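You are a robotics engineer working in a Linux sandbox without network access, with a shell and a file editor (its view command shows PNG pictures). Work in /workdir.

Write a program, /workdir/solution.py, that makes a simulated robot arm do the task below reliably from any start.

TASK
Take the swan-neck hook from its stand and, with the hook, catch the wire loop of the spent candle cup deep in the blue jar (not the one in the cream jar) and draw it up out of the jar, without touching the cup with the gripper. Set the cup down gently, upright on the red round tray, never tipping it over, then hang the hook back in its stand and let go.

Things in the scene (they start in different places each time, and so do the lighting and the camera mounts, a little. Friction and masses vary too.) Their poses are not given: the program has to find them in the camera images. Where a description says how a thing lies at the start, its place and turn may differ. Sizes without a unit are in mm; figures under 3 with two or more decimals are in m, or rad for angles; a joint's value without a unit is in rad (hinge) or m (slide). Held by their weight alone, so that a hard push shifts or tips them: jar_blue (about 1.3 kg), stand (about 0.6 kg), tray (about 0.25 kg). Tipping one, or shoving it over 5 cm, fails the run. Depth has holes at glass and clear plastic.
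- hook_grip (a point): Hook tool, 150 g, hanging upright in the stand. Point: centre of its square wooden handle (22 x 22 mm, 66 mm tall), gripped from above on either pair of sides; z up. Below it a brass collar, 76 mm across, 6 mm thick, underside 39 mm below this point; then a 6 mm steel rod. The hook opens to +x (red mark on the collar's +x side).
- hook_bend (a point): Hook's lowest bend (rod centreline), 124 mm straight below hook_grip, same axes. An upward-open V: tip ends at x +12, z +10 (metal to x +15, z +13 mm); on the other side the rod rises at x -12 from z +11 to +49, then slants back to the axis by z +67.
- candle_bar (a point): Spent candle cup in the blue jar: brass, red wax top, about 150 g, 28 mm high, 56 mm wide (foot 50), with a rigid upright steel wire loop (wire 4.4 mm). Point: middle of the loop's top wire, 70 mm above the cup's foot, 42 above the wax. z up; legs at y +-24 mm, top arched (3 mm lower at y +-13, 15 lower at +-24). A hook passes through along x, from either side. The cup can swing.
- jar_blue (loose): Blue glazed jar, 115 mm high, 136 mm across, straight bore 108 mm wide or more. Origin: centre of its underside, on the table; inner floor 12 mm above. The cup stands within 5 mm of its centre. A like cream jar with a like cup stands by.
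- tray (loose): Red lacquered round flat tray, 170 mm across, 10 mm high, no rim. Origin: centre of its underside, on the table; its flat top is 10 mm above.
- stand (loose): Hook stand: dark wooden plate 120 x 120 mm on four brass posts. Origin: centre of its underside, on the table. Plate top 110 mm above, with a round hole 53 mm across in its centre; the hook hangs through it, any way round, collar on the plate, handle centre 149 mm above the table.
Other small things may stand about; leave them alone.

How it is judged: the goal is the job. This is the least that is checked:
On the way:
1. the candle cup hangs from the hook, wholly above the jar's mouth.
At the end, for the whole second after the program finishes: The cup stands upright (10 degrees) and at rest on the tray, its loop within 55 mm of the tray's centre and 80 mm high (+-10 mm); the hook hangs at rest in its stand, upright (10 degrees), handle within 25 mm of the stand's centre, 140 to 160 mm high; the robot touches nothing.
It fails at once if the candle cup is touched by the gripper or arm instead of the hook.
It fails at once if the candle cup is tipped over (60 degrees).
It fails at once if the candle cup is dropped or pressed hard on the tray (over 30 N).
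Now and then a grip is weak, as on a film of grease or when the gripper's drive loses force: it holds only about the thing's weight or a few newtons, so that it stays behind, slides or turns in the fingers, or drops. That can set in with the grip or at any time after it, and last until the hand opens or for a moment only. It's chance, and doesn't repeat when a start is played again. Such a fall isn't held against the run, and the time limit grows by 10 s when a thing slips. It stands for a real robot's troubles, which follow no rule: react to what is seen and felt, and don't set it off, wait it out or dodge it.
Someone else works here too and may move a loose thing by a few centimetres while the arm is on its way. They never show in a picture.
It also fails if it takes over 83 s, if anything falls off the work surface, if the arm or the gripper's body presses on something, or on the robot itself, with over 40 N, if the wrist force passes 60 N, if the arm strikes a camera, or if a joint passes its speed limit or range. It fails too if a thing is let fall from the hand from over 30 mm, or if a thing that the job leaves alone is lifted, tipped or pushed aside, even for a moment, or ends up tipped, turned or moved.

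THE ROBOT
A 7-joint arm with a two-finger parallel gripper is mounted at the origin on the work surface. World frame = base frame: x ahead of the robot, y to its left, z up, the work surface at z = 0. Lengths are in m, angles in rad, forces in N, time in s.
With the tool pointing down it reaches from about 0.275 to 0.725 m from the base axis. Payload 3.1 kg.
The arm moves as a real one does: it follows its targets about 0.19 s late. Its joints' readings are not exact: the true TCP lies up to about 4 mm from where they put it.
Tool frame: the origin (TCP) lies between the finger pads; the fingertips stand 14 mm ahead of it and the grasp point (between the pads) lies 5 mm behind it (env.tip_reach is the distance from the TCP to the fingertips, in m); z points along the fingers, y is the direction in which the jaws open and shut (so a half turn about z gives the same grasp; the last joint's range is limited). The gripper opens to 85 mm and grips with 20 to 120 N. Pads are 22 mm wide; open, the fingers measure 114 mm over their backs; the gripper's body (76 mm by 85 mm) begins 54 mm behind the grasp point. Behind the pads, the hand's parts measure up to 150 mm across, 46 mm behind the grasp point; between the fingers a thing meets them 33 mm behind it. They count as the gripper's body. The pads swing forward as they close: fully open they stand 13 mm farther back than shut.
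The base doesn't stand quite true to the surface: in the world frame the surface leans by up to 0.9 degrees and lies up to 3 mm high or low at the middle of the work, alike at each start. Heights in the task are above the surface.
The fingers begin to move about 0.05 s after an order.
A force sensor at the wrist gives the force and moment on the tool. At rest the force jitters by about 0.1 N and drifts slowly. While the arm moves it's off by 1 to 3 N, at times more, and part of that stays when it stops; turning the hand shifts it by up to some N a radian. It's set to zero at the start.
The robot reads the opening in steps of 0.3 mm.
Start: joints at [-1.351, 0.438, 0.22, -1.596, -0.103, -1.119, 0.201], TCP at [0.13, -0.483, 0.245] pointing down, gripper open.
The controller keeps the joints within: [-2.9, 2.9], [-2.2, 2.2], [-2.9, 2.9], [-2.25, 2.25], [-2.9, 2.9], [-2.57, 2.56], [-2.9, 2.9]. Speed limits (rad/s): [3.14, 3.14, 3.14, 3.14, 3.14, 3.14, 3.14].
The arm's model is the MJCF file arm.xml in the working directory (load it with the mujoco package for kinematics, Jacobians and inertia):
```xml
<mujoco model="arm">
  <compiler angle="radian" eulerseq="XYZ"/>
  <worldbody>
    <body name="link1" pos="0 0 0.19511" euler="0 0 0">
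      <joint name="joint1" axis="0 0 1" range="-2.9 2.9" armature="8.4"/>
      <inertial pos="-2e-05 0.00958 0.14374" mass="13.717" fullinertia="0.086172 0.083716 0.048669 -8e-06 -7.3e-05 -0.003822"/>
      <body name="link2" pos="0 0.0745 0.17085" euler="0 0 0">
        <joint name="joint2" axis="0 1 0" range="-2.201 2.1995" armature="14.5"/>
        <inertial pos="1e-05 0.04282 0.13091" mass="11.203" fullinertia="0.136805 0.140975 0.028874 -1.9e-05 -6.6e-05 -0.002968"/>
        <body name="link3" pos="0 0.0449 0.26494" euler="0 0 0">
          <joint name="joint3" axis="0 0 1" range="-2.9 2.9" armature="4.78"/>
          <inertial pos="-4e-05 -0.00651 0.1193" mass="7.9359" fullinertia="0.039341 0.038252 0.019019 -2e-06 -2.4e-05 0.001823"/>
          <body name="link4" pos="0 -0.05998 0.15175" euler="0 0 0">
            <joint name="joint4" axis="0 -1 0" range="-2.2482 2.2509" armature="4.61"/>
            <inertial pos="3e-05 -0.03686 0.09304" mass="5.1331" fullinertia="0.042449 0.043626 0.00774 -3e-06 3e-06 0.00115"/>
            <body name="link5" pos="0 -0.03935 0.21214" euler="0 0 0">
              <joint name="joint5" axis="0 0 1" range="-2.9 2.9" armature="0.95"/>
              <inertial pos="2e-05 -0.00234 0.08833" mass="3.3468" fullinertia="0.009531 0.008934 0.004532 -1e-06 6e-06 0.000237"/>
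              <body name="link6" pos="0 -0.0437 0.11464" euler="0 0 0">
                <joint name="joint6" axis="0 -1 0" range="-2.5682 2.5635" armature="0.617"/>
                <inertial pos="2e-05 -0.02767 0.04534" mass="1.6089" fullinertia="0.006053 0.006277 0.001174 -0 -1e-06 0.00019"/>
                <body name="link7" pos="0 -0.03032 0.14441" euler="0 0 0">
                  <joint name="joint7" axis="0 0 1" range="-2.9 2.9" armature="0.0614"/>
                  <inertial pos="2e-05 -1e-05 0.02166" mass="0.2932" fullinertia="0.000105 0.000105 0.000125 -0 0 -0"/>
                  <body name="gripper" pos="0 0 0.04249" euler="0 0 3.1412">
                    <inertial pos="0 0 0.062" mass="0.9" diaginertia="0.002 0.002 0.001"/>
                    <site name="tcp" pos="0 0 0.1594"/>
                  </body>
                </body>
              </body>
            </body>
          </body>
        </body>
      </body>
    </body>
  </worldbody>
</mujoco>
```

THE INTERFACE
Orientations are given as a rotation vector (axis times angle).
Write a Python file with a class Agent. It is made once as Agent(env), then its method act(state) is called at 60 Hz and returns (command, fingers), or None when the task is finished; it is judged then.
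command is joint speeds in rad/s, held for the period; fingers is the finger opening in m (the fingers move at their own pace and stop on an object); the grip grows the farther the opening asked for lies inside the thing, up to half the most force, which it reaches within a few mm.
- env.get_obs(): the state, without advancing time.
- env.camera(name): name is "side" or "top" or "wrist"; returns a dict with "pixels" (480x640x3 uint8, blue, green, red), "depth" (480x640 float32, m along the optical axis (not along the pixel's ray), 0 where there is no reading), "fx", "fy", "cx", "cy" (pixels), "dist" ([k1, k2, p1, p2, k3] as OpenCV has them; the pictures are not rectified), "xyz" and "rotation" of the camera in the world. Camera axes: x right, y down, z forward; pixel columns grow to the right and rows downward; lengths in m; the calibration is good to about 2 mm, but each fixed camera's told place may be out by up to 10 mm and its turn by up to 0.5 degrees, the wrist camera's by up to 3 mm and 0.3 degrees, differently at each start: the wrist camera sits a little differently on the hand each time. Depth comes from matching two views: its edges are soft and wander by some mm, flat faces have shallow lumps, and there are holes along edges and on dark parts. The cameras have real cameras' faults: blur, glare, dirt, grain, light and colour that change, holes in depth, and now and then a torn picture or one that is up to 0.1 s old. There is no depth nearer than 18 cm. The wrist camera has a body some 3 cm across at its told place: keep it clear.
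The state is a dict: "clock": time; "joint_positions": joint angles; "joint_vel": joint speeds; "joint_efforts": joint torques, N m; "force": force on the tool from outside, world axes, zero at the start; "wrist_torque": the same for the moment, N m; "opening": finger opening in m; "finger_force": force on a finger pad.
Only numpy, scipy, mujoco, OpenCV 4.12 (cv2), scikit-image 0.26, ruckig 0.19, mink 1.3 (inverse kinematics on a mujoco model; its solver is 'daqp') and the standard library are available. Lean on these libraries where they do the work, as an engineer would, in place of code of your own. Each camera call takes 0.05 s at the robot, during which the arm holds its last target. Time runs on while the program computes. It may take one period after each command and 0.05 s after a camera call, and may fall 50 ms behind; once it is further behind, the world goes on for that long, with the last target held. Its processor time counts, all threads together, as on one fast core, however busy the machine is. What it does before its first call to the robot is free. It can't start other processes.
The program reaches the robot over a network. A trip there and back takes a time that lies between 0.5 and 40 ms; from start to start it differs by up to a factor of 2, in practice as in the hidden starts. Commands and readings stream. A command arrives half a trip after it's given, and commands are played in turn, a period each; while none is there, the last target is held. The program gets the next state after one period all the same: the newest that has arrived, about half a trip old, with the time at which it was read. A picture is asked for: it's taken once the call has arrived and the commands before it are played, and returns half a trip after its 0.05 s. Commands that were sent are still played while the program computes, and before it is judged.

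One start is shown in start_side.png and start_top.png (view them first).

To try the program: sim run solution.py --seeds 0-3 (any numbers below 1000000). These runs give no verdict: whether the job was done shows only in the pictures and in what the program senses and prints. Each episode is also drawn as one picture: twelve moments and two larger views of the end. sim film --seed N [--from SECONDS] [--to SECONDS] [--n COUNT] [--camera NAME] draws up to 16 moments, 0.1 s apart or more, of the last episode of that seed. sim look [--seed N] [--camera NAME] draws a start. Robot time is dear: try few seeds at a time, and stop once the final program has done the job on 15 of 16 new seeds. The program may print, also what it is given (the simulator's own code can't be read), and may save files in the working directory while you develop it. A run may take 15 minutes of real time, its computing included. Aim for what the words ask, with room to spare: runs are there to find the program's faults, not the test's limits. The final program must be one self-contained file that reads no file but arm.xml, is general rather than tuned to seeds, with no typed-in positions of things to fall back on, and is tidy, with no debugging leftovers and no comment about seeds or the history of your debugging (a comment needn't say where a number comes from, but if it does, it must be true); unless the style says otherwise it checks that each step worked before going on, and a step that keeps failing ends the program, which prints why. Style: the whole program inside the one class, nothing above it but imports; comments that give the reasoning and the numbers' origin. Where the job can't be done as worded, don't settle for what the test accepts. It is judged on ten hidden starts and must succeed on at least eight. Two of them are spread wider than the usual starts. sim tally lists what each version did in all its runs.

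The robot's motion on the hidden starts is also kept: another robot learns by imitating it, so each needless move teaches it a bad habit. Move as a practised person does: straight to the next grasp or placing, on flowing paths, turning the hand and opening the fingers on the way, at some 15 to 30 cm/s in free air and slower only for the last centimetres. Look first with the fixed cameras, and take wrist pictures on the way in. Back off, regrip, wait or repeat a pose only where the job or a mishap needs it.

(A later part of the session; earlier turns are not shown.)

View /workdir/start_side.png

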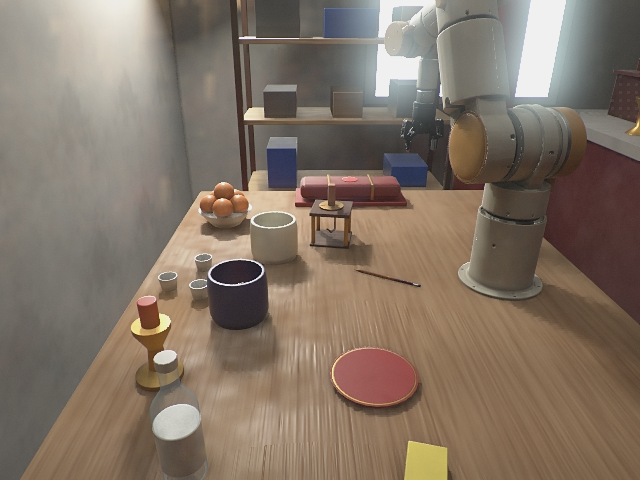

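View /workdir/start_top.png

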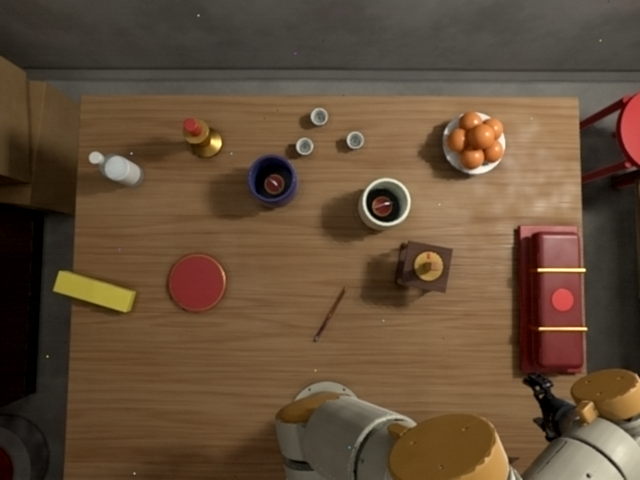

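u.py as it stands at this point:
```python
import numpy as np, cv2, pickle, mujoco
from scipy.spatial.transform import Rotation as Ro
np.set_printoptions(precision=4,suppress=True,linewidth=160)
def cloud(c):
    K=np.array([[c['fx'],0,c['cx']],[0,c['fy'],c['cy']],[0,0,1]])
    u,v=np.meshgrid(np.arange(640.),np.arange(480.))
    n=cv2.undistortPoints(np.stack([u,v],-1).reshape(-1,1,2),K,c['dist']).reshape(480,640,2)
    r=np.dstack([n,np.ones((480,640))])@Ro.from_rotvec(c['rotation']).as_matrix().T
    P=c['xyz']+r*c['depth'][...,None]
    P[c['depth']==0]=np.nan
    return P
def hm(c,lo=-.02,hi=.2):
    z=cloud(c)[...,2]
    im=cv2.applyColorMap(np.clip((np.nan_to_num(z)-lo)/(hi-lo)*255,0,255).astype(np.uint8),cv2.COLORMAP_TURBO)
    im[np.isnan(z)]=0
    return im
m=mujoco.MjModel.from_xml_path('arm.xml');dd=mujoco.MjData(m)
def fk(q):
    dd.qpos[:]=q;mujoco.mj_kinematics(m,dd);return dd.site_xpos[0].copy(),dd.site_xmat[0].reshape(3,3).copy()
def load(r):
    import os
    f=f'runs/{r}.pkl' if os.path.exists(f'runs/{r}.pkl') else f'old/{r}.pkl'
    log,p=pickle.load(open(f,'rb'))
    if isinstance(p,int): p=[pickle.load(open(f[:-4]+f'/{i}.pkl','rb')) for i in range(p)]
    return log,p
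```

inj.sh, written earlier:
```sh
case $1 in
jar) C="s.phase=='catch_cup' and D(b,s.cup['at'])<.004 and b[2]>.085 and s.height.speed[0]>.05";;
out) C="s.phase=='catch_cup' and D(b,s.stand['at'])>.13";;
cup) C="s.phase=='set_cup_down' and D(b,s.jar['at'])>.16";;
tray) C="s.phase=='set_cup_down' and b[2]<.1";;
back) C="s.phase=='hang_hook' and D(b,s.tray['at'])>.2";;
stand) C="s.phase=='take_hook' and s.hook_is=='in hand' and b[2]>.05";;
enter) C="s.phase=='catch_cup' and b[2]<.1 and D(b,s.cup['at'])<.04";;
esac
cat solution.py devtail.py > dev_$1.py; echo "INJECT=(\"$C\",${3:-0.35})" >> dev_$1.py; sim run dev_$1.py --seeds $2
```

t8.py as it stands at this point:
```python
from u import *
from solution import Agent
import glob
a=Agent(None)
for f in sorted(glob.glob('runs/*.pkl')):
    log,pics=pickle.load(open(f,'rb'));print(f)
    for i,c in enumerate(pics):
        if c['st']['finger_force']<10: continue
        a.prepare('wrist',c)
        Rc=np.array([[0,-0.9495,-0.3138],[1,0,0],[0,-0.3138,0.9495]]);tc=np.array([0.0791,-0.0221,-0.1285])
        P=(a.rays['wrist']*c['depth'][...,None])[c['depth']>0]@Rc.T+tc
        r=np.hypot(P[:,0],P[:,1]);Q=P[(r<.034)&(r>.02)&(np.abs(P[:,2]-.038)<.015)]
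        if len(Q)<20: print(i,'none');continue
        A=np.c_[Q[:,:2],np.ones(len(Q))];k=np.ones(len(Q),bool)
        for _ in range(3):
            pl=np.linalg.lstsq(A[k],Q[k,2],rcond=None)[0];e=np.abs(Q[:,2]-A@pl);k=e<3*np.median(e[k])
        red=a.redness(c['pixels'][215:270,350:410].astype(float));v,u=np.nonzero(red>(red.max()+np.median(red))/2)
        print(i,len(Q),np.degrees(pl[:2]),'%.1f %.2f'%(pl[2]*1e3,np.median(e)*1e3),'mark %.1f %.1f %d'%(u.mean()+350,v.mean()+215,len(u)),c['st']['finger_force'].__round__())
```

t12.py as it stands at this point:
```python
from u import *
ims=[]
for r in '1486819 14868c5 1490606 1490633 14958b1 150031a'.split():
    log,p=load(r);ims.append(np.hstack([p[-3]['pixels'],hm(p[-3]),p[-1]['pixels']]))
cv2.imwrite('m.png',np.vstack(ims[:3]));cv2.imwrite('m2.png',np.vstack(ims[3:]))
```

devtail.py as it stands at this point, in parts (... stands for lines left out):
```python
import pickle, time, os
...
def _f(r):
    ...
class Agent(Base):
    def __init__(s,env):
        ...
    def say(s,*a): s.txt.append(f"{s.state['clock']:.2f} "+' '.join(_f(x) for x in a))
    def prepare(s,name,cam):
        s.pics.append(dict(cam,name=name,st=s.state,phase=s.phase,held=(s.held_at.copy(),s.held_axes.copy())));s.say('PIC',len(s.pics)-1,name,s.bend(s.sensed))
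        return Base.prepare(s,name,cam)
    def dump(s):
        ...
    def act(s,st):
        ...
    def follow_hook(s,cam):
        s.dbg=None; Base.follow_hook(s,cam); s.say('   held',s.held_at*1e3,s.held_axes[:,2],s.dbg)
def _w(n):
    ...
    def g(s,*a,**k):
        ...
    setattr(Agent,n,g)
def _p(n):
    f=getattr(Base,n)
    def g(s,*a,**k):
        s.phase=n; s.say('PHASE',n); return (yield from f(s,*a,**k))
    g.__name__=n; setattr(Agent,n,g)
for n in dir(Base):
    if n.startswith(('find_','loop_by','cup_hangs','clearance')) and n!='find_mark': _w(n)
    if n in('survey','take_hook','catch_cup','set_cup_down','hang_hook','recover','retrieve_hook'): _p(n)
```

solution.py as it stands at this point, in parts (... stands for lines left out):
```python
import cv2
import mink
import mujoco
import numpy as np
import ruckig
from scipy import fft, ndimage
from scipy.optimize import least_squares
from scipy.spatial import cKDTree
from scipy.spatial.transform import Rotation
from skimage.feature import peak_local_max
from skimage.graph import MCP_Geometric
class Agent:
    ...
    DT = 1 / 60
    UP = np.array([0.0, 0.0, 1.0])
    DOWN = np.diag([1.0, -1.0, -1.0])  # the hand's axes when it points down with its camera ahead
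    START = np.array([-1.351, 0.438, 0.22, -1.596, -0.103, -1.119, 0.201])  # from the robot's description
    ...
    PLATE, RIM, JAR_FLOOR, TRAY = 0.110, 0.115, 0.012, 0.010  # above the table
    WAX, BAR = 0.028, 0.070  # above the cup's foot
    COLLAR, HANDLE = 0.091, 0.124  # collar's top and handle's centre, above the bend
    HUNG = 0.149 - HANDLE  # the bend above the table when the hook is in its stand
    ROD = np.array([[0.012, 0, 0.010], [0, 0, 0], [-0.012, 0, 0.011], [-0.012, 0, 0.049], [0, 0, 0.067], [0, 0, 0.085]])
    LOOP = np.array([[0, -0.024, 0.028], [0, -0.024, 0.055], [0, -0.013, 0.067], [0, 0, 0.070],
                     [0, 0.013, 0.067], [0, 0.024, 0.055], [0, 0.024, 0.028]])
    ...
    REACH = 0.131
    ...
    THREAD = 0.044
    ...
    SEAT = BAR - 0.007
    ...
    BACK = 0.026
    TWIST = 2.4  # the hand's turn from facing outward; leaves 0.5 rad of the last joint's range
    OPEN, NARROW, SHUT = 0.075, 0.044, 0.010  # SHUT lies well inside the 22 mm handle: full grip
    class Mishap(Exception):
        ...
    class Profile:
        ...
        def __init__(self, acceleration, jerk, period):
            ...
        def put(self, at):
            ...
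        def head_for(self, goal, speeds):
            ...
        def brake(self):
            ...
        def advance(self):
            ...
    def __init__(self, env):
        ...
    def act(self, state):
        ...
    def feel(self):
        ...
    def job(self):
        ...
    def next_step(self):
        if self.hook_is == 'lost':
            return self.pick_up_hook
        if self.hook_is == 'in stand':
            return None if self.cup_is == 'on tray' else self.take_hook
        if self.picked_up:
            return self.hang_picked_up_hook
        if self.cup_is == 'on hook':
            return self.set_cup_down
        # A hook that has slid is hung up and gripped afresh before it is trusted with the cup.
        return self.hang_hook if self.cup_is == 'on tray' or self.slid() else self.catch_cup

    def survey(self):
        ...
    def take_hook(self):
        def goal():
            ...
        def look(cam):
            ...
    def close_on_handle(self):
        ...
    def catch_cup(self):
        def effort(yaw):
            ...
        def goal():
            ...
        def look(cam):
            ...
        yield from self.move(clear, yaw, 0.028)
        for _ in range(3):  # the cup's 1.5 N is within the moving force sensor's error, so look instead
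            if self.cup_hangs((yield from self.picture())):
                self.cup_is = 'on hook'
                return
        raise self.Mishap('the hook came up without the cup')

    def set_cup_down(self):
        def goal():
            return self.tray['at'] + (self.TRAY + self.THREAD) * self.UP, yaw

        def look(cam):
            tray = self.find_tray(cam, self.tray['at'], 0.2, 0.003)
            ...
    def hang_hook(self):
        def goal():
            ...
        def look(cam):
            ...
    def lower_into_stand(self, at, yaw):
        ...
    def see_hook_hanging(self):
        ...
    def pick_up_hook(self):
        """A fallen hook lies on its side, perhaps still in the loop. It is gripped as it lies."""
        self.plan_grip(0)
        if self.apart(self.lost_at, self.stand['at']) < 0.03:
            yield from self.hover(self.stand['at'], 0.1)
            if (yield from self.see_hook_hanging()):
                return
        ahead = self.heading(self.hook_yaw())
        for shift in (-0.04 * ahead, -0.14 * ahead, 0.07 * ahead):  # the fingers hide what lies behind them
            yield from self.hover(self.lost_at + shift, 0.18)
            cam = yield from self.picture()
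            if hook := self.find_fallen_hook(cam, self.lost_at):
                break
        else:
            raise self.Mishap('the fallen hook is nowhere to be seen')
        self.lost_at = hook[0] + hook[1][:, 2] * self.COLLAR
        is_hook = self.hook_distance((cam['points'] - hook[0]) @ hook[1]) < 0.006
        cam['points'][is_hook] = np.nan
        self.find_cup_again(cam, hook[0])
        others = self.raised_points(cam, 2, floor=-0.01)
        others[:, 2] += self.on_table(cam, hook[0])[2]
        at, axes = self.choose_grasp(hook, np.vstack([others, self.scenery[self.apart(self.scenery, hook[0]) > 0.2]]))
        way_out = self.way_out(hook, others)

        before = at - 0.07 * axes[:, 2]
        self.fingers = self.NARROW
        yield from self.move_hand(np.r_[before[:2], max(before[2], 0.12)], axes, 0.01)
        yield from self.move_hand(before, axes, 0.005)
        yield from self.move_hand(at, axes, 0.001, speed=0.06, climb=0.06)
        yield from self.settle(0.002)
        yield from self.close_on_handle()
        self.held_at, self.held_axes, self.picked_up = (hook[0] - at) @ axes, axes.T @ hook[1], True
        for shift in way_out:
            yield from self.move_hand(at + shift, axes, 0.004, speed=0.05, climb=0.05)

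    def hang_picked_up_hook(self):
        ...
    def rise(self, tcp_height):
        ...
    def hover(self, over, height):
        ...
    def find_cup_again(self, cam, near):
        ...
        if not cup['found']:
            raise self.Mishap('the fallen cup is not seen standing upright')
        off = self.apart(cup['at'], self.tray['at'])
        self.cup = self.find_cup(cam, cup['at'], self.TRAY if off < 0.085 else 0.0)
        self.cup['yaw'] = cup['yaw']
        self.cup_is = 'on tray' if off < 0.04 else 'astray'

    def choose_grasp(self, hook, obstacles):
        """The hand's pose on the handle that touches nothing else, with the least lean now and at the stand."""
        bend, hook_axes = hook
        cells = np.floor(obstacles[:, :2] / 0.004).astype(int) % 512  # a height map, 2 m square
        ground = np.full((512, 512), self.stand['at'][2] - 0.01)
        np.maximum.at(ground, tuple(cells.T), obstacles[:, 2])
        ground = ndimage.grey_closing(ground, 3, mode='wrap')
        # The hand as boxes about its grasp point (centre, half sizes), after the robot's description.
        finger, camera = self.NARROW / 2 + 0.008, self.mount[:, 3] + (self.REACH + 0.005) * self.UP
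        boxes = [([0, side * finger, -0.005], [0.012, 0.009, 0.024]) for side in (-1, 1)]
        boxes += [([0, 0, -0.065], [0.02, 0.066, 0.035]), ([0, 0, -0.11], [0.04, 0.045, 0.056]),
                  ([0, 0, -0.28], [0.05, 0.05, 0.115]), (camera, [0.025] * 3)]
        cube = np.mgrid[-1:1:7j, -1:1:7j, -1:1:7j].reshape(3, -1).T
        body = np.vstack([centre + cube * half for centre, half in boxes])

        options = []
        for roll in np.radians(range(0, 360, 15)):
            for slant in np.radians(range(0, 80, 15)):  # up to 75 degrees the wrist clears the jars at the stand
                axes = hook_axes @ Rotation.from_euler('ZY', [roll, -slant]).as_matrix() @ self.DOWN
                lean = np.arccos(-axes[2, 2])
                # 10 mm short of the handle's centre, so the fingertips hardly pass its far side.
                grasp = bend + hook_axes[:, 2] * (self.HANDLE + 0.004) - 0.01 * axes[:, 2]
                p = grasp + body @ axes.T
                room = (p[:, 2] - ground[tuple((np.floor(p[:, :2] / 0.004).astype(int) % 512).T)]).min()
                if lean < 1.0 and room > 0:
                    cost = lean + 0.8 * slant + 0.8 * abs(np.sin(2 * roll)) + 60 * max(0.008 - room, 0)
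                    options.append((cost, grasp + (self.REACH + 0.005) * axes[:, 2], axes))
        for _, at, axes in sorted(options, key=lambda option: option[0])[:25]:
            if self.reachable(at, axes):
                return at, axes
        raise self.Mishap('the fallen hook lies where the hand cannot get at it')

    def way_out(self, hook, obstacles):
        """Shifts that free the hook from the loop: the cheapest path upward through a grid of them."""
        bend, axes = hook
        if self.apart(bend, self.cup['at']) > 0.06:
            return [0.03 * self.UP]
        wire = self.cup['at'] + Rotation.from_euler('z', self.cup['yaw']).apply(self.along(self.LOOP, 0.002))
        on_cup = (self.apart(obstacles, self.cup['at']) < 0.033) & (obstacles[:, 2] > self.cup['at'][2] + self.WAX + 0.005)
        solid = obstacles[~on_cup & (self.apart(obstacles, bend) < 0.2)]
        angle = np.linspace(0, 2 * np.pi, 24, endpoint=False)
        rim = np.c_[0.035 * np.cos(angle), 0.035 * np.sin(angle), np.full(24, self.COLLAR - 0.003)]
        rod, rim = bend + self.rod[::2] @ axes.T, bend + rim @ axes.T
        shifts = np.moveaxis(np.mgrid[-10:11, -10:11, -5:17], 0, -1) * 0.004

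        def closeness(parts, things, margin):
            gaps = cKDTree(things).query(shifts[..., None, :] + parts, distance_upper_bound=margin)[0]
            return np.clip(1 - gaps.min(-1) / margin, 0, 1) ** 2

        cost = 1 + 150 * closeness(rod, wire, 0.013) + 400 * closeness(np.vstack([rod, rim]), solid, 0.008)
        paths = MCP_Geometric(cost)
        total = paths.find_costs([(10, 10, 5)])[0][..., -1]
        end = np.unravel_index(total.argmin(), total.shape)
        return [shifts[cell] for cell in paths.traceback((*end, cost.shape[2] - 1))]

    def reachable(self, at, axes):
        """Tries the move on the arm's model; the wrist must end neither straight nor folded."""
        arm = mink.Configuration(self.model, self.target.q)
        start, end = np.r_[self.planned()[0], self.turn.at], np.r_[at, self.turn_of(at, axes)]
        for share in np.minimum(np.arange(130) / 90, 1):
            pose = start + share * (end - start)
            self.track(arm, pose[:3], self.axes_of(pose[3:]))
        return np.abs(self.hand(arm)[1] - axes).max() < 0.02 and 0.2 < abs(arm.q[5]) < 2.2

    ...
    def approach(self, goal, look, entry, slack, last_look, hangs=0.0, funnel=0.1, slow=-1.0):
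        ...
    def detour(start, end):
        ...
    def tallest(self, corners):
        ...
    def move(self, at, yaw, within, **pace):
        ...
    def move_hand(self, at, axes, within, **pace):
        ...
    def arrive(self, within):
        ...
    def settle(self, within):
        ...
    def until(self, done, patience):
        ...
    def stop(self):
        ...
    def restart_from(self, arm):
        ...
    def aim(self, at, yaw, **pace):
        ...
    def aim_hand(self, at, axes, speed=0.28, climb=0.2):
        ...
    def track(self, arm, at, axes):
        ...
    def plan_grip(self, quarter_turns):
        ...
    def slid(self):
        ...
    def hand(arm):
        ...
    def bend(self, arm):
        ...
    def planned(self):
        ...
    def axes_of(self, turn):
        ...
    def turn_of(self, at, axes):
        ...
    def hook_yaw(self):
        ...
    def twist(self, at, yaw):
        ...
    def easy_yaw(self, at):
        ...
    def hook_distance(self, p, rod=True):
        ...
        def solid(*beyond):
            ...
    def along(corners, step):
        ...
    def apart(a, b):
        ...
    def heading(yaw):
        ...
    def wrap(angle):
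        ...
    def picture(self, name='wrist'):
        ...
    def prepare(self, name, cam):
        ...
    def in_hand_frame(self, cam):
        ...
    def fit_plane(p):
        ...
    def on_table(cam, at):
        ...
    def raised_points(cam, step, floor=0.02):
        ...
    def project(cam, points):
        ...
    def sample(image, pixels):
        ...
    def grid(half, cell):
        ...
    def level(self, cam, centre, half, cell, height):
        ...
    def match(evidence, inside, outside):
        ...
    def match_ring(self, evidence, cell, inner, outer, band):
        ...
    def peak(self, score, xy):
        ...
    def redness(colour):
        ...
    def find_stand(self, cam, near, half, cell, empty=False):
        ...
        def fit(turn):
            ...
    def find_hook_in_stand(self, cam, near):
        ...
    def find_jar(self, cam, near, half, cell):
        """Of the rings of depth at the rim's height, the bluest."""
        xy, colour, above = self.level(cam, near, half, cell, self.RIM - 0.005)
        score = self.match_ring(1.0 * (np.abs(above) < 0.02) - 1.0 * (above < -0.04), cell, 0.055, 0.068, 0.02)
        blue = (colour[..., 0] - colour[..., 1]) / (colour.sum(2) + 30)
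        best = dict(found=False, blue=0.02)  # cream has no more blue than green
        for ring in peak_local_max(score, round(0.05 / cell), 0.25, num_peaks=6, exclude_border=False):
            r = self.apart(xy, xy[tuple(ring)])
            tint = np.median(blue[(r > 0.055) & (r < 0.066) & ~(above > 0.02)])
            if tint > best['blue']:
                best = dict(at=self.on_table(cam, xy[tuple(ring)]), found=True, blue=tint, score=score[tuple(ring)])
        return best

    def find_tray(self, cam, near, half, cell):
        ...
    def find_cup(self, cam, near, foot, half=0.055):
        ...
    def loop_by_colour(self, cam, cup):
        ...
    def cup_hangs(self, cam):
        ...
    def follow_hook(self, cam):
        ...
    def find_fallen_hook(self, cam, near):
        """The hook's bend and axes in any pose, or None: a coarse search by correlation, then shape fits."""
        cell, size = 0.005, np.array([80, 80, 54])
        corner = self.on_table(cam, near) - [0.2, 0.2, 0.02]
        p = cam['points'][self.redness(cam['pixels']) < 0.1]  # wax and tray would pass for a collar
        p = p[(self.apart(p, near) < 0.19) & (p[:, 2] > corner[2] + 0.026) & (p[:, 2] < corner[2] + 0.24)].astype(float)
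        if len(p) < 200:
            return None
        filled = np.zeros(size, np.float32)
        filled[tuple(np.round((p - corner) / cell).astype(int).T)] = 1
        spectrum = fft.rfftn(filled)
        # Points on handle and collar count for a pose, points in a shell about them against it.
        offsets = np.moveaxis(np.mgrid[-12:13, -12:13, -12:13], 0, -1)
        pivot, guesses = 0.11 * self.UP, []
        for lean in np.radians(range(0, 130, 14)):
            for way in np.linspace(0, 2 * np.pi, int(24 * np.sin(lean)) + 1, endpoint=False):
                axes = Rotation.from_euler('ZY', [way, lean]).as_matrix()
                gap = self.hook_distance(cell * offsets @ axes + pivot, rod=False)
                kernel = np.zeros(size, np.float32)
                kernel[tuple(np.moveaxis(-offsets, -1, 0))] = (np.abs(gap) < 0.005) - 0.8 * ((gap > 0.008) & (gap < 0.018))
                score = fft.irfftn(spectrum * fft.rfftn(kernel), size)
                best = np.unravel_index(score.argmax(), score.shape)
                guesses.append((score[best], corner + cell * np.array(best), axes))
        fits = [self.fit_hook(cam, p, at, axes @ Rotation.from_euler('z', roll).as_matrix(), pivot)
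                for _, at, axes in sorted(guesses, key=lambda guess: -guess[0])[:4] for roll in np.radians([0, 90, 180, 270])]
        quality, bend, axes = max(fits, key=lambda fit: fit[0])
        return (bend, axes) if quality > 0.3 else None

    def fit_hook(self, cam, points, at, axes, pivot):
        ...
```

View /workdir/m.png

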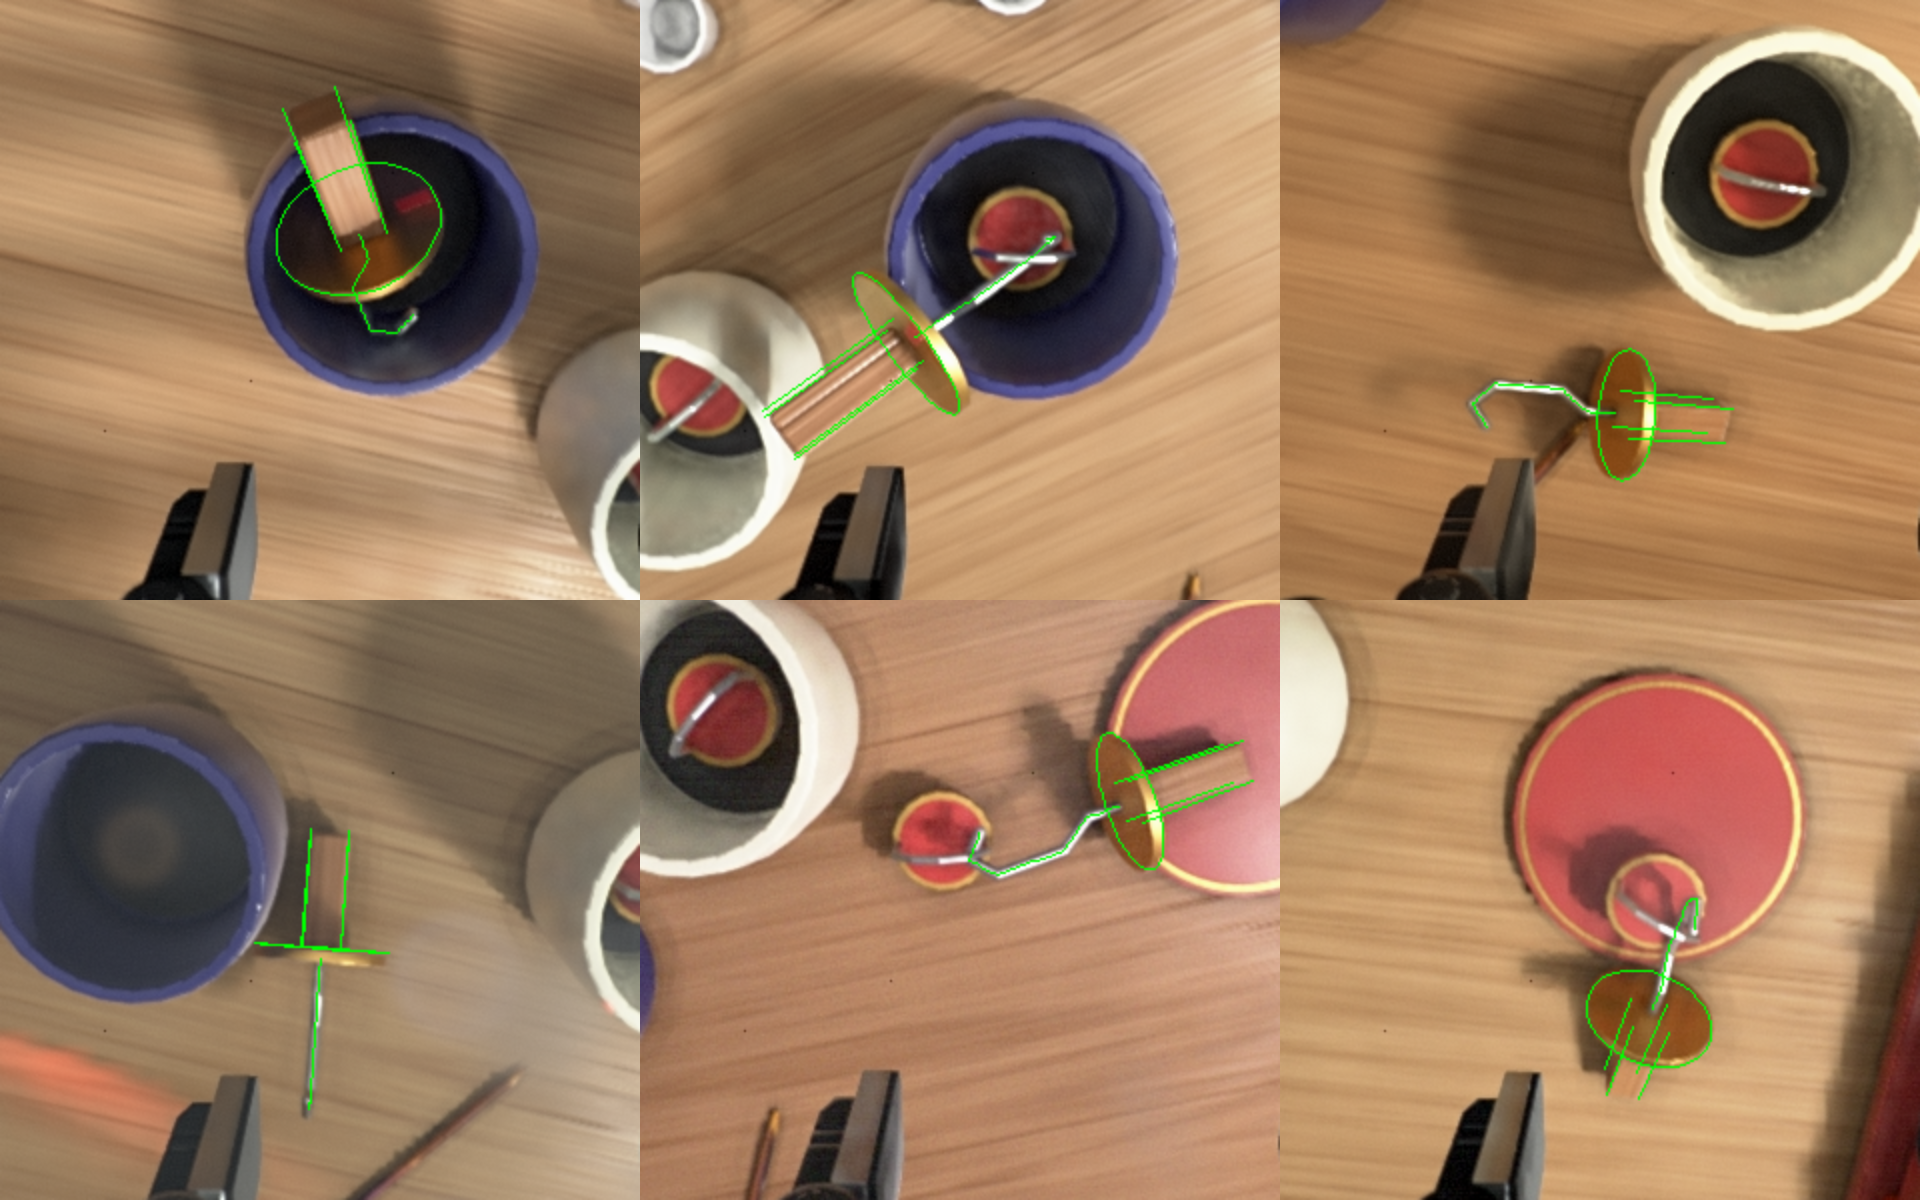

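```bash
cd /workdir; sed -i 's/if quality > 0.3 else None/if quality > 0.55 else None/; s/-guess\[0\])\[:4\]/-guess[0])[:6]/' solution.py; cat > t14.py <<'E'
from u import *
from solution import Agent
import glob,time,os
class Env:
    def camera(s,n): return dict(s.top if n=='top' else s.w)
W=pickle.load(open('data/s0.pkl','rb'))
def boot(top):
    e=Env();e.top=top;e.w=W['wrist'];a=Agent(e);a.act(W['st']);return a
if __name__=='__main__':
  for f in sorted(glob.glob('old/*.pkl')+glob.glob('runs/*.pkl')):
    r=os.path.basename(f)[:-4];log,p=load(r);a=boot(p[0]);o=f"{r} top: st {a.stand['score']:.2f} jar {a.jar['score']:.2f} b{a.jar['blue']:.2f} tray {a.tray['score']:.2f} n{len(a.scenery)} |"
    for c in p[1:]:
        if c['name']!='wrist':continue
        a.env.w=c;a.hook_is='in hand' if c['st']['finger_force']>10 else 'x';g=a.picture()
        try:
            while 1: next(g)
        except StopIteration as s: cam=s.value
        hp=fk(c['st']['joint_positions'])[0]
        if c['phase']=='catch_cup' and a.apart(hp,a.cup['at'])>.012:
            j=a.find_jar(cam,a.jar['at'],.15,.003)
            if j['found']:a.jar=j
            cu=a.find_cup(cam,a.jar['at'],.012);o+=f" J{j.get('score',0):.1f}/{j['blue']:.2f}C{cu['score']:.1f}{'' if cu['found'] else '!'}"
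            if cu['found']:a.cup=cu
        if c['phase']=='set_cup_down':
            t=a.find_tray(cam,a.tray['at'],.2,.003);o+=f" T{t['score']:.1f}";lastt=(cam,t)
        if c['phase']=='hang_hook' and a.hook_is=='x':
            h=a.find_hook_in_stand(cam,hp);o+=f" H{h['score']:.1f}{h['level']}";cu=a.find_cup(lastt[0],lastt[1]['at'],.01);o+=f" cup{cu['score']:.1f}{cu['found']}"
    print(o)
E
python t14.py; cat > t15.py <<'E'
from t14 import *
for r in '1486819 14868c5 1490606 1490633 14958b1 150031a'.split():
    log,p=load(r);a=boot(p[0]);c=p[-3];a.env.w=c;a.hook_is='lost';a.lost_at=log[-1][3];a.cup_is='on tray' if r[:5]=='14906' else 'on hook'
    if a.cup_is=='on tray': a.cup['at']=a.tray['at']
    a.target.update(log[-1][1]);a.restart_from(a.target);a.hover=lambda *x:iter(())
    for n in('choose_grasp','way_out'):
        def w(n=n,f=getattr(a,n)):
            def g(*x):
                t=time.time();o=f(*x);print('  ',n,'%.2f'%(time.time()-t),(o[0],o[1][:,2],'slant',np.degrees(np.arccos(-o[1][:,2]@x[0][1][:,2]))) if n[0]=='c' else (np.array(o)*1e3).round().astype(int).tolist());return o
            return g
        setattr(a,n,w())
    g=a.pick_up_hook();print(r)
    try:
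        for _ in range(9):next(g)
    except Agent.Mishap as e: print('  ',e)
    print('  ',a.cup_is,a.cup)
E
python t15.py
```

```text
1410235 top: st 1.54 jar 1.08 b0.09 tray 1.62 n3729 | J1.1/0.07C1.5 J1.4/0.08C1.6 J1.0/0.11C1.6 T1.1 T0.8 T0.8 T0.8 T0.9 T1.0 H1.5True cup1.5True
1410236 top: st 1.53 jar 1.12 b0.10 tray 1.49 n3612 | J1.5/0.14C1.3 J1.5/0.12C1.5 J1.1/0.12C1.5 T0.4 T0.6 T1.0 T1.1 T1.0 T1.0 T0.9 T1.0 H1.4True cup1.4True
1419153 top: st 1.45 jar 1.05 b0.08 tray 1.49 n3491 | J1.2/0.09C1.6 J1.1/0.08C1.6 J0.9/0.08C1.6 T1.4 T1.1 T0.9 T0.9 T1.0 T1.1 H1.3True cup1.4True
1419154 top: st 1.54 jar 1.11 b0.09 tray 1.55 n3581 | J1.3/0.15C1.4 J1.2/0.14C1.5 J0.9/0.14C1.5 T1.2 T1.0 T1.0 T0.9 T0.9 H1.4True cup1.4True
1419156 top: st 1.45 jar 0.91 b0.11 tray 1.59 n3560 | J1.3/0.16C1.4 J0.9/0.15C1.4 J0.8/0.14C1.3 T1.5 T1.2 T1.1 T1.1 T1.0 T1.1 H1.2True cup1.2True
1423079 top: st 1.52 jar 1.07 b0.10 tray 1.46 n3580 | J1.3/0.14C1.4 J1.1/0.14C1.5 J0.9/0.14C1.5 T1.0 T0.9 T1.1 T1.0 T1.0 T0.9 T1.1 H1.3True cup1.5True
1423398 top: st 1.56 jar 0.91 b0.07 tray 1.57 n3731 | J1.1/0.18C1.4 J1.2/0.15C1.5 J1.0/0.17C1.5 T1.6 T1.3 T1.0 T0.9 T1.0 H1.4True cup1.4True
145671e top: st 1.49 jar 0.96 b0.07 tray 1.56 n3652 | J1.1/0.19C1.4 J1.2/0.17C1.4 J0.9/0.17C1.5 J0.9/0.17C1.4 T1.6 T1.2 T0.9 T0.9 T0.9 T1.1 H1.4True cup1.3True
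1456788 top: st 1.43 jar 0.97 b0.09 tray 1.48 n3506 | J1.4/0.14C1.4 J1.1/0.13C1.5 J0.9/0.14C1.4 J0.9/0.14C1.3 T1.4 T1.1 T0.9 T0.9 T0.9 T1.1 H1.5True cup1.5True
14567ab top: st 1.53 jar 1.13 b0.09 tray 1.46 n3478 | J1.0/0.12C1.5 J1.1/0.11C1.6 J0.9/0.12C1.5 J0.9/0.12C1.6 J0.9/0.12C1.4 T1.0 T0.8 T0.9 T0.9 T0.9 T0.9 H1.3True cup1.5True
14567cb top: st 1.46 jar 0.97 b0.09 tray 1.51 n3456 | J1.3/0.15C1.2 J1.0/0.15C1.4 J0.9/0.14C1.3 J0.9/0.13C1.3 T1.6 T1.4 T1.1 T1.0 T1.0 T1.1 H1.4True cup1.4True
1471953 top: st 1.46 jar 0.85 b0.07 tray 1.66 n3540 | J1.5/0.06C1.3 J1.1/0.11C1.5 J1.0/0.11C1.6 J0.9/0.11C1.3 J0.9/0.10C1.1 T1.4 T1.3 T1.0 T1.0 T0.9 T1.1 H1.4True cup1.4True
1471994 top: st 1.55 jar 1.11 b0.04 tray 1.60 n3269 | J0.7/0.14C0.9 J1.3/0.12C1.5 J1.0/0.12C1.5 J0.9/0.14C1.3 T1.2 T1.0 T1.0 T1.0 T0.9 T1.1 H1.4True cup1.5True
14719b3 top: st 1.52 jar 0.98 b0.10 tray 1.49 n3542 | J0.9/0.16C1.4 J1.2/0.14C1.5 J0.9/0.15C1.4 J0.9/0.15C1.2 T1.3 T1.0 T1.0 T0.9 T0.9 T1.1 H1.3True cup1.4True
14719ef top: st 1.54 jar 1.05 b0.08 tray 1.60 n3663 |
1476883 top: st 1.43 jar 1.10 b0.07 tray 1.64 n3647 | J1.5/0.08C1.5 J1.3/0.09C1.6 J0.9/0.11C1.6 J0.9/0.11C1.4 T0.9 T0.9 T1.0 T1.1 T1.0 T1.0 T1.1 H1.4True cup1.5True
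147715e top: st 1.44 jar 1.04 b0.11 tray 1.47 n3534 | J1.4/0.12C1.3 J1.0/0.11C1.5 J0.9/0.10C1.4 J0.9/0.10C1.3 T0.7 T0.9 T1.0 T0.9 T0.9 T1.1 H1.3True cup1.5True
1477751 top: st 1.54 jar 1.07 b0.09 tray 1.51 n3517 | J1.4/0.10C1.3 J1.0/0.10C1.6
1486819 top: st 1.52 jar 0.98 b0.10 tray 1.49 n3542 | J0.9/0.15C1.3 J1.2/0.14C1.4 J0.9/0.15C1.3 J0.9/0.15C1.2
14868c5 top: st 1.54 jar 1.05 b0.08 tray 1.60 n3663 | J0.8/0.12C1.2 J1.4/0.13C1.4 J1.0/0.13C1.5 J0.9/0.13C1.4
1490606 top: st 1.44 jar 1.04 b0.11 tray 1.47 n3534 | J1.4/0.13C1.3 J1.1/0.11C1.5 J0.9/0.10C1.5 J0.8/0.10C1.3 T0.7 T0.9 T1.0 T0.9 T0.9 T1.1
1490633 top: st 1.54 jar 1.07 b0.09 tray 1.51 n3517 | J1.4/0.10C1.4 J1.0/0.09C1.6 J0.9/0.10C1.4 J0.9/0.10C1.3 T1.7 T1.3 T1.0 T0.9 T1.2 T1.2 T1.0 T1.1
14958b1 top: st 1.46 jar 0.85 b0.07 tray 1.66 n3540 | J1.5/0.07C1.3 J1.1/0.09C1.6 J0.9/0.11C1.4 J0.9/0.10C1.3 T1.4
150031a top: st 1.55 jar 1.11 b0.04 tray 1.60 n3269 | J0.7/0.14C0.9 J1.3/0.12C1.5 J1.0/0.12C1.5 J0.9/0.14C1.3 T1.2 T1.1 T1.0 T0.9 T1.0
1486819
   the fallen hook lies where the hand cannot get at it
   in jar {'at': array([0.648 , 0.1023, 0.0153]), 'foot': 0.012, 'score': 0.5860021710395813, 'yaw': np.float32(0.26545212), 'found': False}
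14868c5
   choose_grasp 0.06 (array([ 0.6353, -0.0277,  0.0391]), array([-0.1476, -0.5489, -0.8227]), 'slant', np.float64(29.999999999999954))
   way_out 0.24 [[0, 0, 0], [4, 0, 0], [8, 0, 4], [12, 0, 8], [16, 0, 12], [16, 0, 16], [16, 0, 20], [16, 0, 24], [16, 0, 28], [16, 0, 32], [16, 0, 36], [16, 0, 40], [16, 0, 44], [16, 0, 48], [16, 0, 52], [16, 0, 56], [16, 0, 60], [16, 0, 64]]
   in jar {'at': array([ 0.658 , -0.0535,  0.0156]), 'foot': 0.012, 'score': 1.2212079763412476, 'yaw': np.float64(2.7302905175757735), 'found': np.True_}
1490606
   the fallen hook lies where the hand cannot get at it
   on tray {'at': array([0.48  , 0.27  , 0.0013]), 'foot': 0.012, 'score': 0.9651128649711609, 'yaw': np.float32(0.13396522), 'found': False}
1490633
   the fallen hook lies where the hand cannot get at it
   on tray {'at': array([ 0.545 ,  0.3975, -0.0003]), 'foot': 0.012, 'score': 1.0387343168258667, 'yaw': np.float32(0.18562779), 'found': False}
14958b1
   the fallen hook lies where the hand cannot get at it
   astray {'at': array([ 0.5398, -0.2095,  0.0014]), 'foot': 0.0, 'score': 1.5175621509552002, 'yaw': np.float64(3.0198718532918845), 'found': np.True_}
150031a
   the fallen hook lies where the hand cannot get at it
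   astray {'at': array([ 0.4661, -0.3952,  0.0081]), 'foot': 0.01, 'score': 1.413587212562561, 'yaw': np.float64(2.719205929168944), 'found': np.True_}
```

```bash
cd /workdir; python - <<'E'
s=open('solution.py').read()
s=s.replace("""        cam['points'][is_hook] = np.nan
""","""        cam['points'][ndimage.binary_dilation(is_hook, iterations=4)] = np.nan  # with its smeared edges
""")
open('solution.py','w').write(s)
s=s.replace("                if lean < 1.0 and room > 0:","                if lean<1 and round(np.degrees(roll))%45==0: print('    ',round(np.degrees(roll)),round(np.degrees(slant)),round(np.degrees(lean)),round(room*1e3),body[(p[:, 2] - ground[tuple((np.floor(p[:, :2] / 0.004).astype(int) % 512).T)]).argmin()],axes[:,0]@hook_axes[:,2])\n                if lean < 1.0 and room > 0:")
s=s.replace("        return np.abs(self.hand(arm)[1]","        print('      ik',arm.q,np.abs(self.hand(arm)[1] - axes).max())\n        return np.abs(self.hand(arm)[1]")
open('dbgsol.py','w').write(s)
E
sed 's/from t14 import \*/from t14 import *\nimport t14,dbgsol;t14.Agent=Agent=dbgsol.Agent/' t15.py > t15d.py; python t15d.py | cut -c1-250
```

```text
1486819
     0 0 54 60 [ 0.012 -0.039  0.011] 1.076647057580053e-16
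     0 15 54 48 [-0.012  0.027 -0.021] 0.25881904510252085
     0 30 57 10 [ 0.012 -0.036  0.019] 0.5
     45 0 54 -17 [ 0.008 -0.036  0.019] -2.059501243493632e-17
     45 15 43 -15 [ 0.004 -0.036  0.019] 0.2588190451025207
     45 30 35 -16 [-0.012 -0.039  0.019] 0.5
     45 45 32 -19 [-0.012 -0.036  0.019] 0.7071067811865475
     45 60 34 -19 [-0.012 -0.033  0.019] 0.8660254037844386
     45 75 42 -23 [-0.012 -0.039  0.019] 0.9659258262890682
     90 0 54 -10 [0.012 0.036 0.019] -2.6552399246832753e-17
     90 15 39 -10 [0.012 0.039 0.019] 0.25881904510252074
     90 30 24 -8 [0.012 0.036 0.019] 0.49999999999999994
     90 45 9 -5 [0.008 0.036 0.019] 0.7071067811865475
     90 60 7 -4 [0.    0.033 0.019] 0.8660254037844384
     90 75 22 -4 [-0.004  0.036  0.019] 0.9659258262890682
     135 0 54 -26 [0.008 0.039 0.019] -1.3763859753621824e-17
     135 15 45 -24 [0.004 0.039 0.019] 0.25881904510252063
     135 30 39 -23 [0.    0.039 0.019] 0.49999999999999983
     135 45 38 -24 [-0.008  0.039  0.019] 0.7071067811865475
     135 60 41 -25 [-0.008  0.039  0.019] 0.8660254037844385
     135 75 49 -28 [-0.012  0.039  0.019] 0.9659258262890681
     180 0 54 60 [-0.012  0.039  0.011] -1.0956385045177873e-16
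     180 15 56 30 [-0.012  0.021 -0.005] 0.2588190451025206
     225 0 54 -17 [-0.008  0.036  0.019] -4.5016754336527976e-17
     270 0 54 -10 [-0.012 -0.036  0.019] 2.6552399246832753e-17
     315 0 54 -26 [-0.008 -0.039  0.019] 1.3763859753621824e-17
      ik [ 0.4438  1.3159  0.005  -0.3001 -0.3145 -1.8711  1.2079] 0.4984080344347772
      ik [ 0.4438  1.3159  0.005  -0.3001 -0.3145 -1.8711 -1.9337] 0.49840767534497254
      ik [ 0.5344  1.4024  0.0036 -0.3001 -0.5251 -1.8488  1.131 ] 0.42016709607532476
      ik [ 0.3121  1.2455  0.0064 -0.3001 -0.065  -1.8903 -1.8185] 0.5450177297174467
      ik [ 0.5951  1.4916  0.0024 -0.3001 -0.7107 -1.823   1.0892] 0.31507251904146705
   the fallen hook lies where the hand cannot get at it
   in jar {'at': array([0.648 , 0.1023, 0.0153]), 'foot': 0.012, 'score': 0.5860021710395813, 'yaw': np.float32(0.26545212), 'found': False}
14868c5
     90 30 55 9 [ 0.0133 -0.044  -0.03  ] 0.5000000000000002
     90 45 56 19 [ 0.02  -0.044 -0.03 ] 0.7071067811865478
     135 15 48 11 [ 0.1041 -0.0471 -0.0985] 0.25881904510252085
     135 30 36 58 [ 0.02   -0.022  -0.0533] 0.5000000000000001
     135 45 25 84 [ 0.04   0.03  -0.054] 0.7071067811865479
     135 60 21 116 [-0.012 -0.039  0.019] 0.8660254037844389
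     135 75 26 73 [-0.04   0.    -0.054] 0.9659258262890685
     180 15 48 24 [ 0.02   0.044 -0.03 ] 0.2588190451025208
     180 30 35 40 [ 0.02   0.022 -0.03 ] 0.5000000000000001
     180 45 23 59 [ 0.04   0.045 -0.054] 0.7071067811865478
     180 60 18 76 [ 0.04   0.03  -0.054] 0.8660254037844388
     180 75 23 69 [-0.04   0.015 -0.054] 0.9659258262890686
     225 15 56 -6 [-0.0067  0.066  -0.03  ] 0.25881904510252074
     225 30 54 -6 [ 0.0067  0.066  -0.03  ] 0.5
     225 45 54 -4 [ 0.0133  0.066  -0.03  ] 0.7071067811865477
     225 60 57 -3 [ 0.02   0.066 -0.03 ] 0.8660254037844389
      ik [ 0.3828  1.3928  0.0002 -0.3052 -0.4877 -1.8002 -1.5344] 0.00752074047080023
   choose_grasp 0.05 (array([ 0.6353, -0.0277,  0.0391]), array([-0.1476, -0.5489, -0.8227]), 'slant', np.float64(29.999999999999954))
   way_out 0.17 [[0, 0, 0], [0, 0, -4], [0, 0, -8], [0, 4, -12], [0, 4, -16], [0, 8, -20], [-4, 12, -20], [-8, 16, -20], [-8, 20, -20], [-8, 24, -20], [-8, 28, -20], [-8, 32, -20], [-8, 36, -16], [-8, 36, -12], [-8, 36, -8], [-8, 36, -4], [-8, 36, 0]
   in jar {'at': array([ 0.658 , -0.0535,  0.0156]), 'foot': 0.012, 'score': 1.1989086866378784, 'yaw': np.float64(2.6832462916300512), 'found': np.True_}
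1490606
     90 60 53 -5 [ 0.1041 -0.0471 -0.0985] 0.8660254037844385
     90 75 39 -3 [ 0.012 -0.039  0.019] 0.9659258262890681
     135 75 48 -16 [0.012 0.039 0.019] 0.965925826289068
      ik [-0.6099  0.9842  0.     -1.5376  0.6385 -1.0661  0.5591] 4.9282244951598386e-11
   choose_grasp 0.05 (array([ 0.4167, -0.0355, -0.0777]), array([ 0.0601,  0.5945, -0.8019]), 'slant', np.float64(75.00000000000001))
   way_out 0.00 [[0, 0, 30]]
   on tray {'at': array([0.48  , 0.27  , 0.0013]), 'foot': 0.012, 'score': 0.9651128649711609, 'yaw': np.float32(0.13396522), 'found': False}
1490633
     180 60 51 -111 [ 0.012 -0.036  0.019] 0.8660254037844387
     180 75 36 -110 [ 0.012 -0.036  0.019] 0.9659258262890684
     225 75 56 -88 [ 0.012 -0.027  0.019] 0.9659258262890683
   the fallen hook lies where the hand cannot get at it
   on tray {'at': array([ 0.545 ,  0.3975, -0.0003]), 'foot': 0.012, 'score': 1.0387343168258667, 'yaw': np.float32(0.18562779), 'found': False}
14958b1
     270 60 43 -3 [ 0.012 -0.033  0.019] 0.8660254037844388
     270 75 29 -2 [ 0.012 -0.039  0.019] 0.9659258262890685
     315 60 56 -18 [0.012 0.039 0.019] 0.8660254037844389
     315 75 47 -18 [0.012 0.039 0.019] 0.9659258262890684
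   the fallen hook lies where the hand cannot get at it
   astray {'at': array([ 0.5399, -0.2093,  0.0014]), 'foot': 0.0, 'score': 1.449974775314331, 'yaw': np.float64(2.928876558015405), 'found': np.True_}
150031a
     180 60 52 -4 [ 0.1041 -0.0471 -0.0985] 0.866025403784438
     180 75 38 6 [ 0.012 -0.039  0.019] 0.9659258262890676
     225 75 51 -8 [0.012 0.039 0.019] 0.9659258262890675
      ik [-1.2097  0.9361  0.     -1.6736  1.15   -0.699   1.0849] 1.7561740950355897e-10
   choose_grasp 0.04 (array([ 0.4366, -0.3912, -0.0814]), array([ 0.6066,  0.0563, -0.793 ]), 'slant', np.float64(75.00000000000001))
   way_out 0.25 [[0, 0, 0], [-4, -4, 0], [-4, -8, 0], [-4, -12, 0], [-4, -16, 4], [-4, -20, 4], [-4, -20, 8], [-4, -20, 12], [-4, -20, 16], [-4, -20, 20], [-4, -20, 24], [-4, -20, 28], [-4, -20, 32], [-4, -20, 36], [-4, -20, 40], [-4, -20, 44], [-4, 
   astray {'at': array([ 0.4666, -0.3952,  0.0081]), 'foot': 0.01, 'score': 1.2417302131652832, 'yaw': np.float64(2.6896327402810627), 'found': np.True_}
```

```bash
cd /workdir; python - <<'E'
s=open('solution.py').read()
def rep(a,b):
    global s
    assert s.count(a)==1,a
    s=s.replace(a,b)
i=s.index("        for roll in np.radians(range(0, 360, 15)):");j=s.index("        for _, at, axes in sorted(options")
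s=s[:i]+'''        slants = np.radians(range(0, 80, 15))  # from the handle's axis; up to 75 degrees the wrist clears the jars
        for roll, slant in itertools.product(np.radians(range(0, 360, 15)), slants):
            axes = hook_axes @ Rotation.from_euler('ZY', [roll, -slant]).as_matrix() @ self.DOWN
            lean = np.arccos(np.clip(-axes[2, 2], -1, 1))
            # Stopping short of the handle's centre, or nearer its end, keeps the fingertips off what it lies on.
            for short, outward in itertools.product((0.009, 0.013, 0.017), (0, 0.012)) if lean < 1.0 else ():
                grasp = bend + hook_axes[:, 2] * (self.HANDLE + outward) - short * axes[:, 2]
                p = grasp + body @ axes.T
                room = (p[:, 2] - ground[cell(p)]).min()
                cost = lean + 0.8 * slant + 0.8 * abs(np.sin(2 * roll)) + 60 * max(0.008 - room, 0) + 20 * (short + outward)
                wrist = grasp - 0.341 * axes[:, 2] - 0.366 * self.UP  # from the shoulder, after arm.xml
                if room > 0 and np.linalg.norm(wrist) < 0.73:
                    options.append((cost, grasp + (self.REACH + 0.005) * axes[:, 2], axes))
'''+s[j:]
rep("""        cells = np.floor(obstacles[:, :2] / 0.004).astype(int) % 512  # a height map, 2 m square
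""","""
        def cell(p):  # in a height map 2 m square
            return tuple((np.floor(p[:, :2] / 0.004).astype(int) % 512).T)

""")
rep("tuple(cells.T)","cell(obstacles)")
rep("import cv2\n","import itertools\n\nimport cv2\n")
rep("-10:11, -10:11, -5:17]","-10:11, -10:11, 0:17]")
rep("(10, 10, 5)","(10, 10, 0)")
rep("[:25]","[:40]")
rep("blue=0.02)","blue=0.012)")
open('solution.py','w').write(s)
d=open('devtail.py').read()
d=d.replace("'recover','retrieve_hook'","'pick_up_hook','hang_picked_up_hook'").replace("'clearance')","'tallest','choose_grasp','way_out')").replace("s.dbg=None; ","").replace(",s.dbg)",")")
d=d.replace("s.pics.append(dict(cam,","s.pics.append(dict(cam,")
open('devtail.py','w').write(d)
E
python t15.py | cut -c1-200; mv runs/* old/; sh inj.sh jar 12-13; sh inj.sh back 17; sh inj.sh cup 14
```

```text
1486819
   choose_grasp 0.07 (array([0.6967, 0.1475, 0.0125]), array([ 0.0551,  0.1118, -0.9922]), 'slant', np.float64(59.99999999999999))
   way_out 0.20 [[0, 0, 0], [0, 0, 4], [0, 0, 8], [0, 0, 12], [4, 0, 16], [8, -4, 20], [8, -4, 24], [8, -4, 28], [8, -4, 32], [8, -4, 36], [8, -4, 40], [8, -4, 44], [8, -4, 48], [8, -4, 52], [8, -4, 5
   in jar {'at': array([0.648 , 0.1023, 0.0153]), 'foot': 0.012, 'score': 0.5860021710395813, 'yaw': np.float32(0.26545212), 'found': False}
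14868c5
   choose_grasp 0.08 (array([0.647 , 0.0009, 0.0196]), array([-0.0554, -0.2915, -0.955 ]), 'slant', np.float64(44.999999999999986))
   way_out 0.15 [[0, 0, 0], [-4, 0, 0], [-8, 0, 4], [-12, 0, 8], [-12, 0, 12], [-12, 0, 16], [-12, 0, 20], [-12, 0, 24], [-12, 0, 28], [-12, 0, 32], [-12, 0, 36], [-12, 0, 40], [-12, 0, 44], [-12, 0, 
   in jar {'at': array([ 0.658 , -0.0535,  0.0156]), 'foot': 0.012, 'score': 1.1989086866378784, 'yaw': np.float64(2.6832462916300512), 'found': np.True_}
1490606
   choose_grasp 0.04 (array([ 0.3866, -0.0358, -0.0681]), array([-0.1911,  0.5957, -0.7801]), 'slant', np.float64(75.00000000000001))
   way_out 0.00 [[0, 0, 30]]
   on tray {'at': array([0.48  , 0.27  , 0.0013]), 'foot': 0.012, 'score': 0.9651128649711609, 'yaw': np.float32(0.13396522), 'found': False}
1490633
   the fallen hook lies where the hand cannot get at it
   on tray {'at': array([ 0.545 ,  0.3975, -0.0003]), 'foot': 0.012, 'score': 1.0387343168258667, 'yaw': np.float32(0.18562779), 'found': False}
14958b1
   choose_grasp 0.06 (array([ 0.5543, -0.2882, -0.0743]), array([ 0.0943,  0.4751, -0.8749]), 'slant', np.float64(75.00000000000001))
   way_out 0.32 [[0, 0, 0], [0, 4, 0], [0, 8, 0], [-4, 12, 4], [-8, 16, 8], [-12, 16, 8], [-16, 16, 8], [-20, 16, 12], [-20, 16, 16], [-20, 16, 20], [-20, 16, 24], [-20, 16, 28], [-20, 16, 32], [-20, 
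   astray {'at': array([ 0.5399, -0.2093,  0.0014]), 'foot': 0.0, 'score': 1.449974775314331, 'yaw': np.float64(2.928876558015405), 'found': np.True_}
150031a
   choose_grasp 0.06 (array([ 0.4384, -0.3918, -0.0775]), array([ 0.6066,  0.0563, -0.793 ]), 'slant', np.float64(75.00000000000001))
   way_out 0.22 [[0, 0, 0], [-4, -4, 0], [-4, -8, 0], [-4, -12, 0], [-4, -16, 4], [-4, -20, 4], [-4, -20, 8], [-4, -20, 12], [-4, -20, 16], [-4, -20, 20], [-4, -20, 24], [-4, -20, 28], [-4, -20, 32], 
   astray {'at': array([ 0.4666, -0.3952,  0.0081]), 'foot': 0.01, 'score': 1.2417302131652832, 'yaw': np.float64(2.6896327402810627), 'found': np.True_}
seed 12: ran (51.09 s, 3.88 s of it while the program computed)
  peaks (forces smoothed over 0.04 s; joint_speed as a share of its limit): {'wrist_N': 19.26, 'joint_speed': 0.51}
  printed:
    ID 15488d6
    inject at 7.2083 [0.64862426 0.09643455 0.08544406]
    7.7 s, set cup down: the hook slipped out of the fingers.
    15.5 s, pick up hook: the fingers did not close on the handle.
    Done: the cup stands on the tray and the hook hangs in its stand.
seed 13: ran (19.48 s, 5.91 s of it while the program computed)
  peaks (forces smoothed over 0.04 s; joint_speed as a share of its limit): {'wrist_N': 7.31, 'joint_speed': 0.45}
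  printed:
    ID 1548875
    inject at 9.5333 [ 0.66171614 -0.05588964  0.08704371]
    10.0 s, set cup down: the hook slipped out of the fingers.
    11.4 s, pick up hook: the fallen hook lies where the hand cannot get at it.
    13.8 s, pick up hook: the fallen hook lies where the hand cannot get at it.
    15.6 s, pick up hook: the fallen hook lies where the hand cannot get at it.
    17.1 s, pick up hook: the fallen hook lies where the hand cannot get at it.
    Giving up: "pick up hook" keeps failing.
seed 12 drawn, picture: /workdir/pics/film_43_12.png
seed 13 drawn, picture: /workdir/pics/film_43_13.png
2 run
seed 17: ran (34.95 s, 1.92 s of it while the program computed)
  peaks (forces smoothed over 0.04 s; joint_speed as a share of its limit): {'wrist_N': 3.71, 'joint_speed': 0.5}
  printed:
    ID 15566d2
    inject at 13.3 [0.50254757 0.06020663 0.15891571]
    13.8 s, hang hook: the hook slipped out of the fingers.
    Done: the cup stands on the tray and the hook hangs in its stand.
seed 17 drawn, picture: /workdir/pics/film_44_17.png
1 run
seed 14: ran (34.1 s, 2.27 s of it while the program computed)
  peaks (forces smoothed over 0.04 s; joint_speed as a share of its limit): {'wrist_N': 30.44, 'joint_speed': 0.49}
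  printed:
    ID 1563256
    inject at 10.8917 [ 0.52794757 -0.11275389  0.22306248]
    11.4 s, set cup down: the hook slipped out of the fingers.
    25.7 s, hang picked up hook: the hand met something hard.
    27.8 s, hang picked up hook: the hand met something hard.
    30.1 s, hang picked up hook: the hand met something hard.
    32.3 s, hang picked up hook: the hand met something hard.
    Giving up: "hang picked up hook" keeps failing.
seed 14 drawn, picture: /workdir/pics/film_45_14.png
1 run
```

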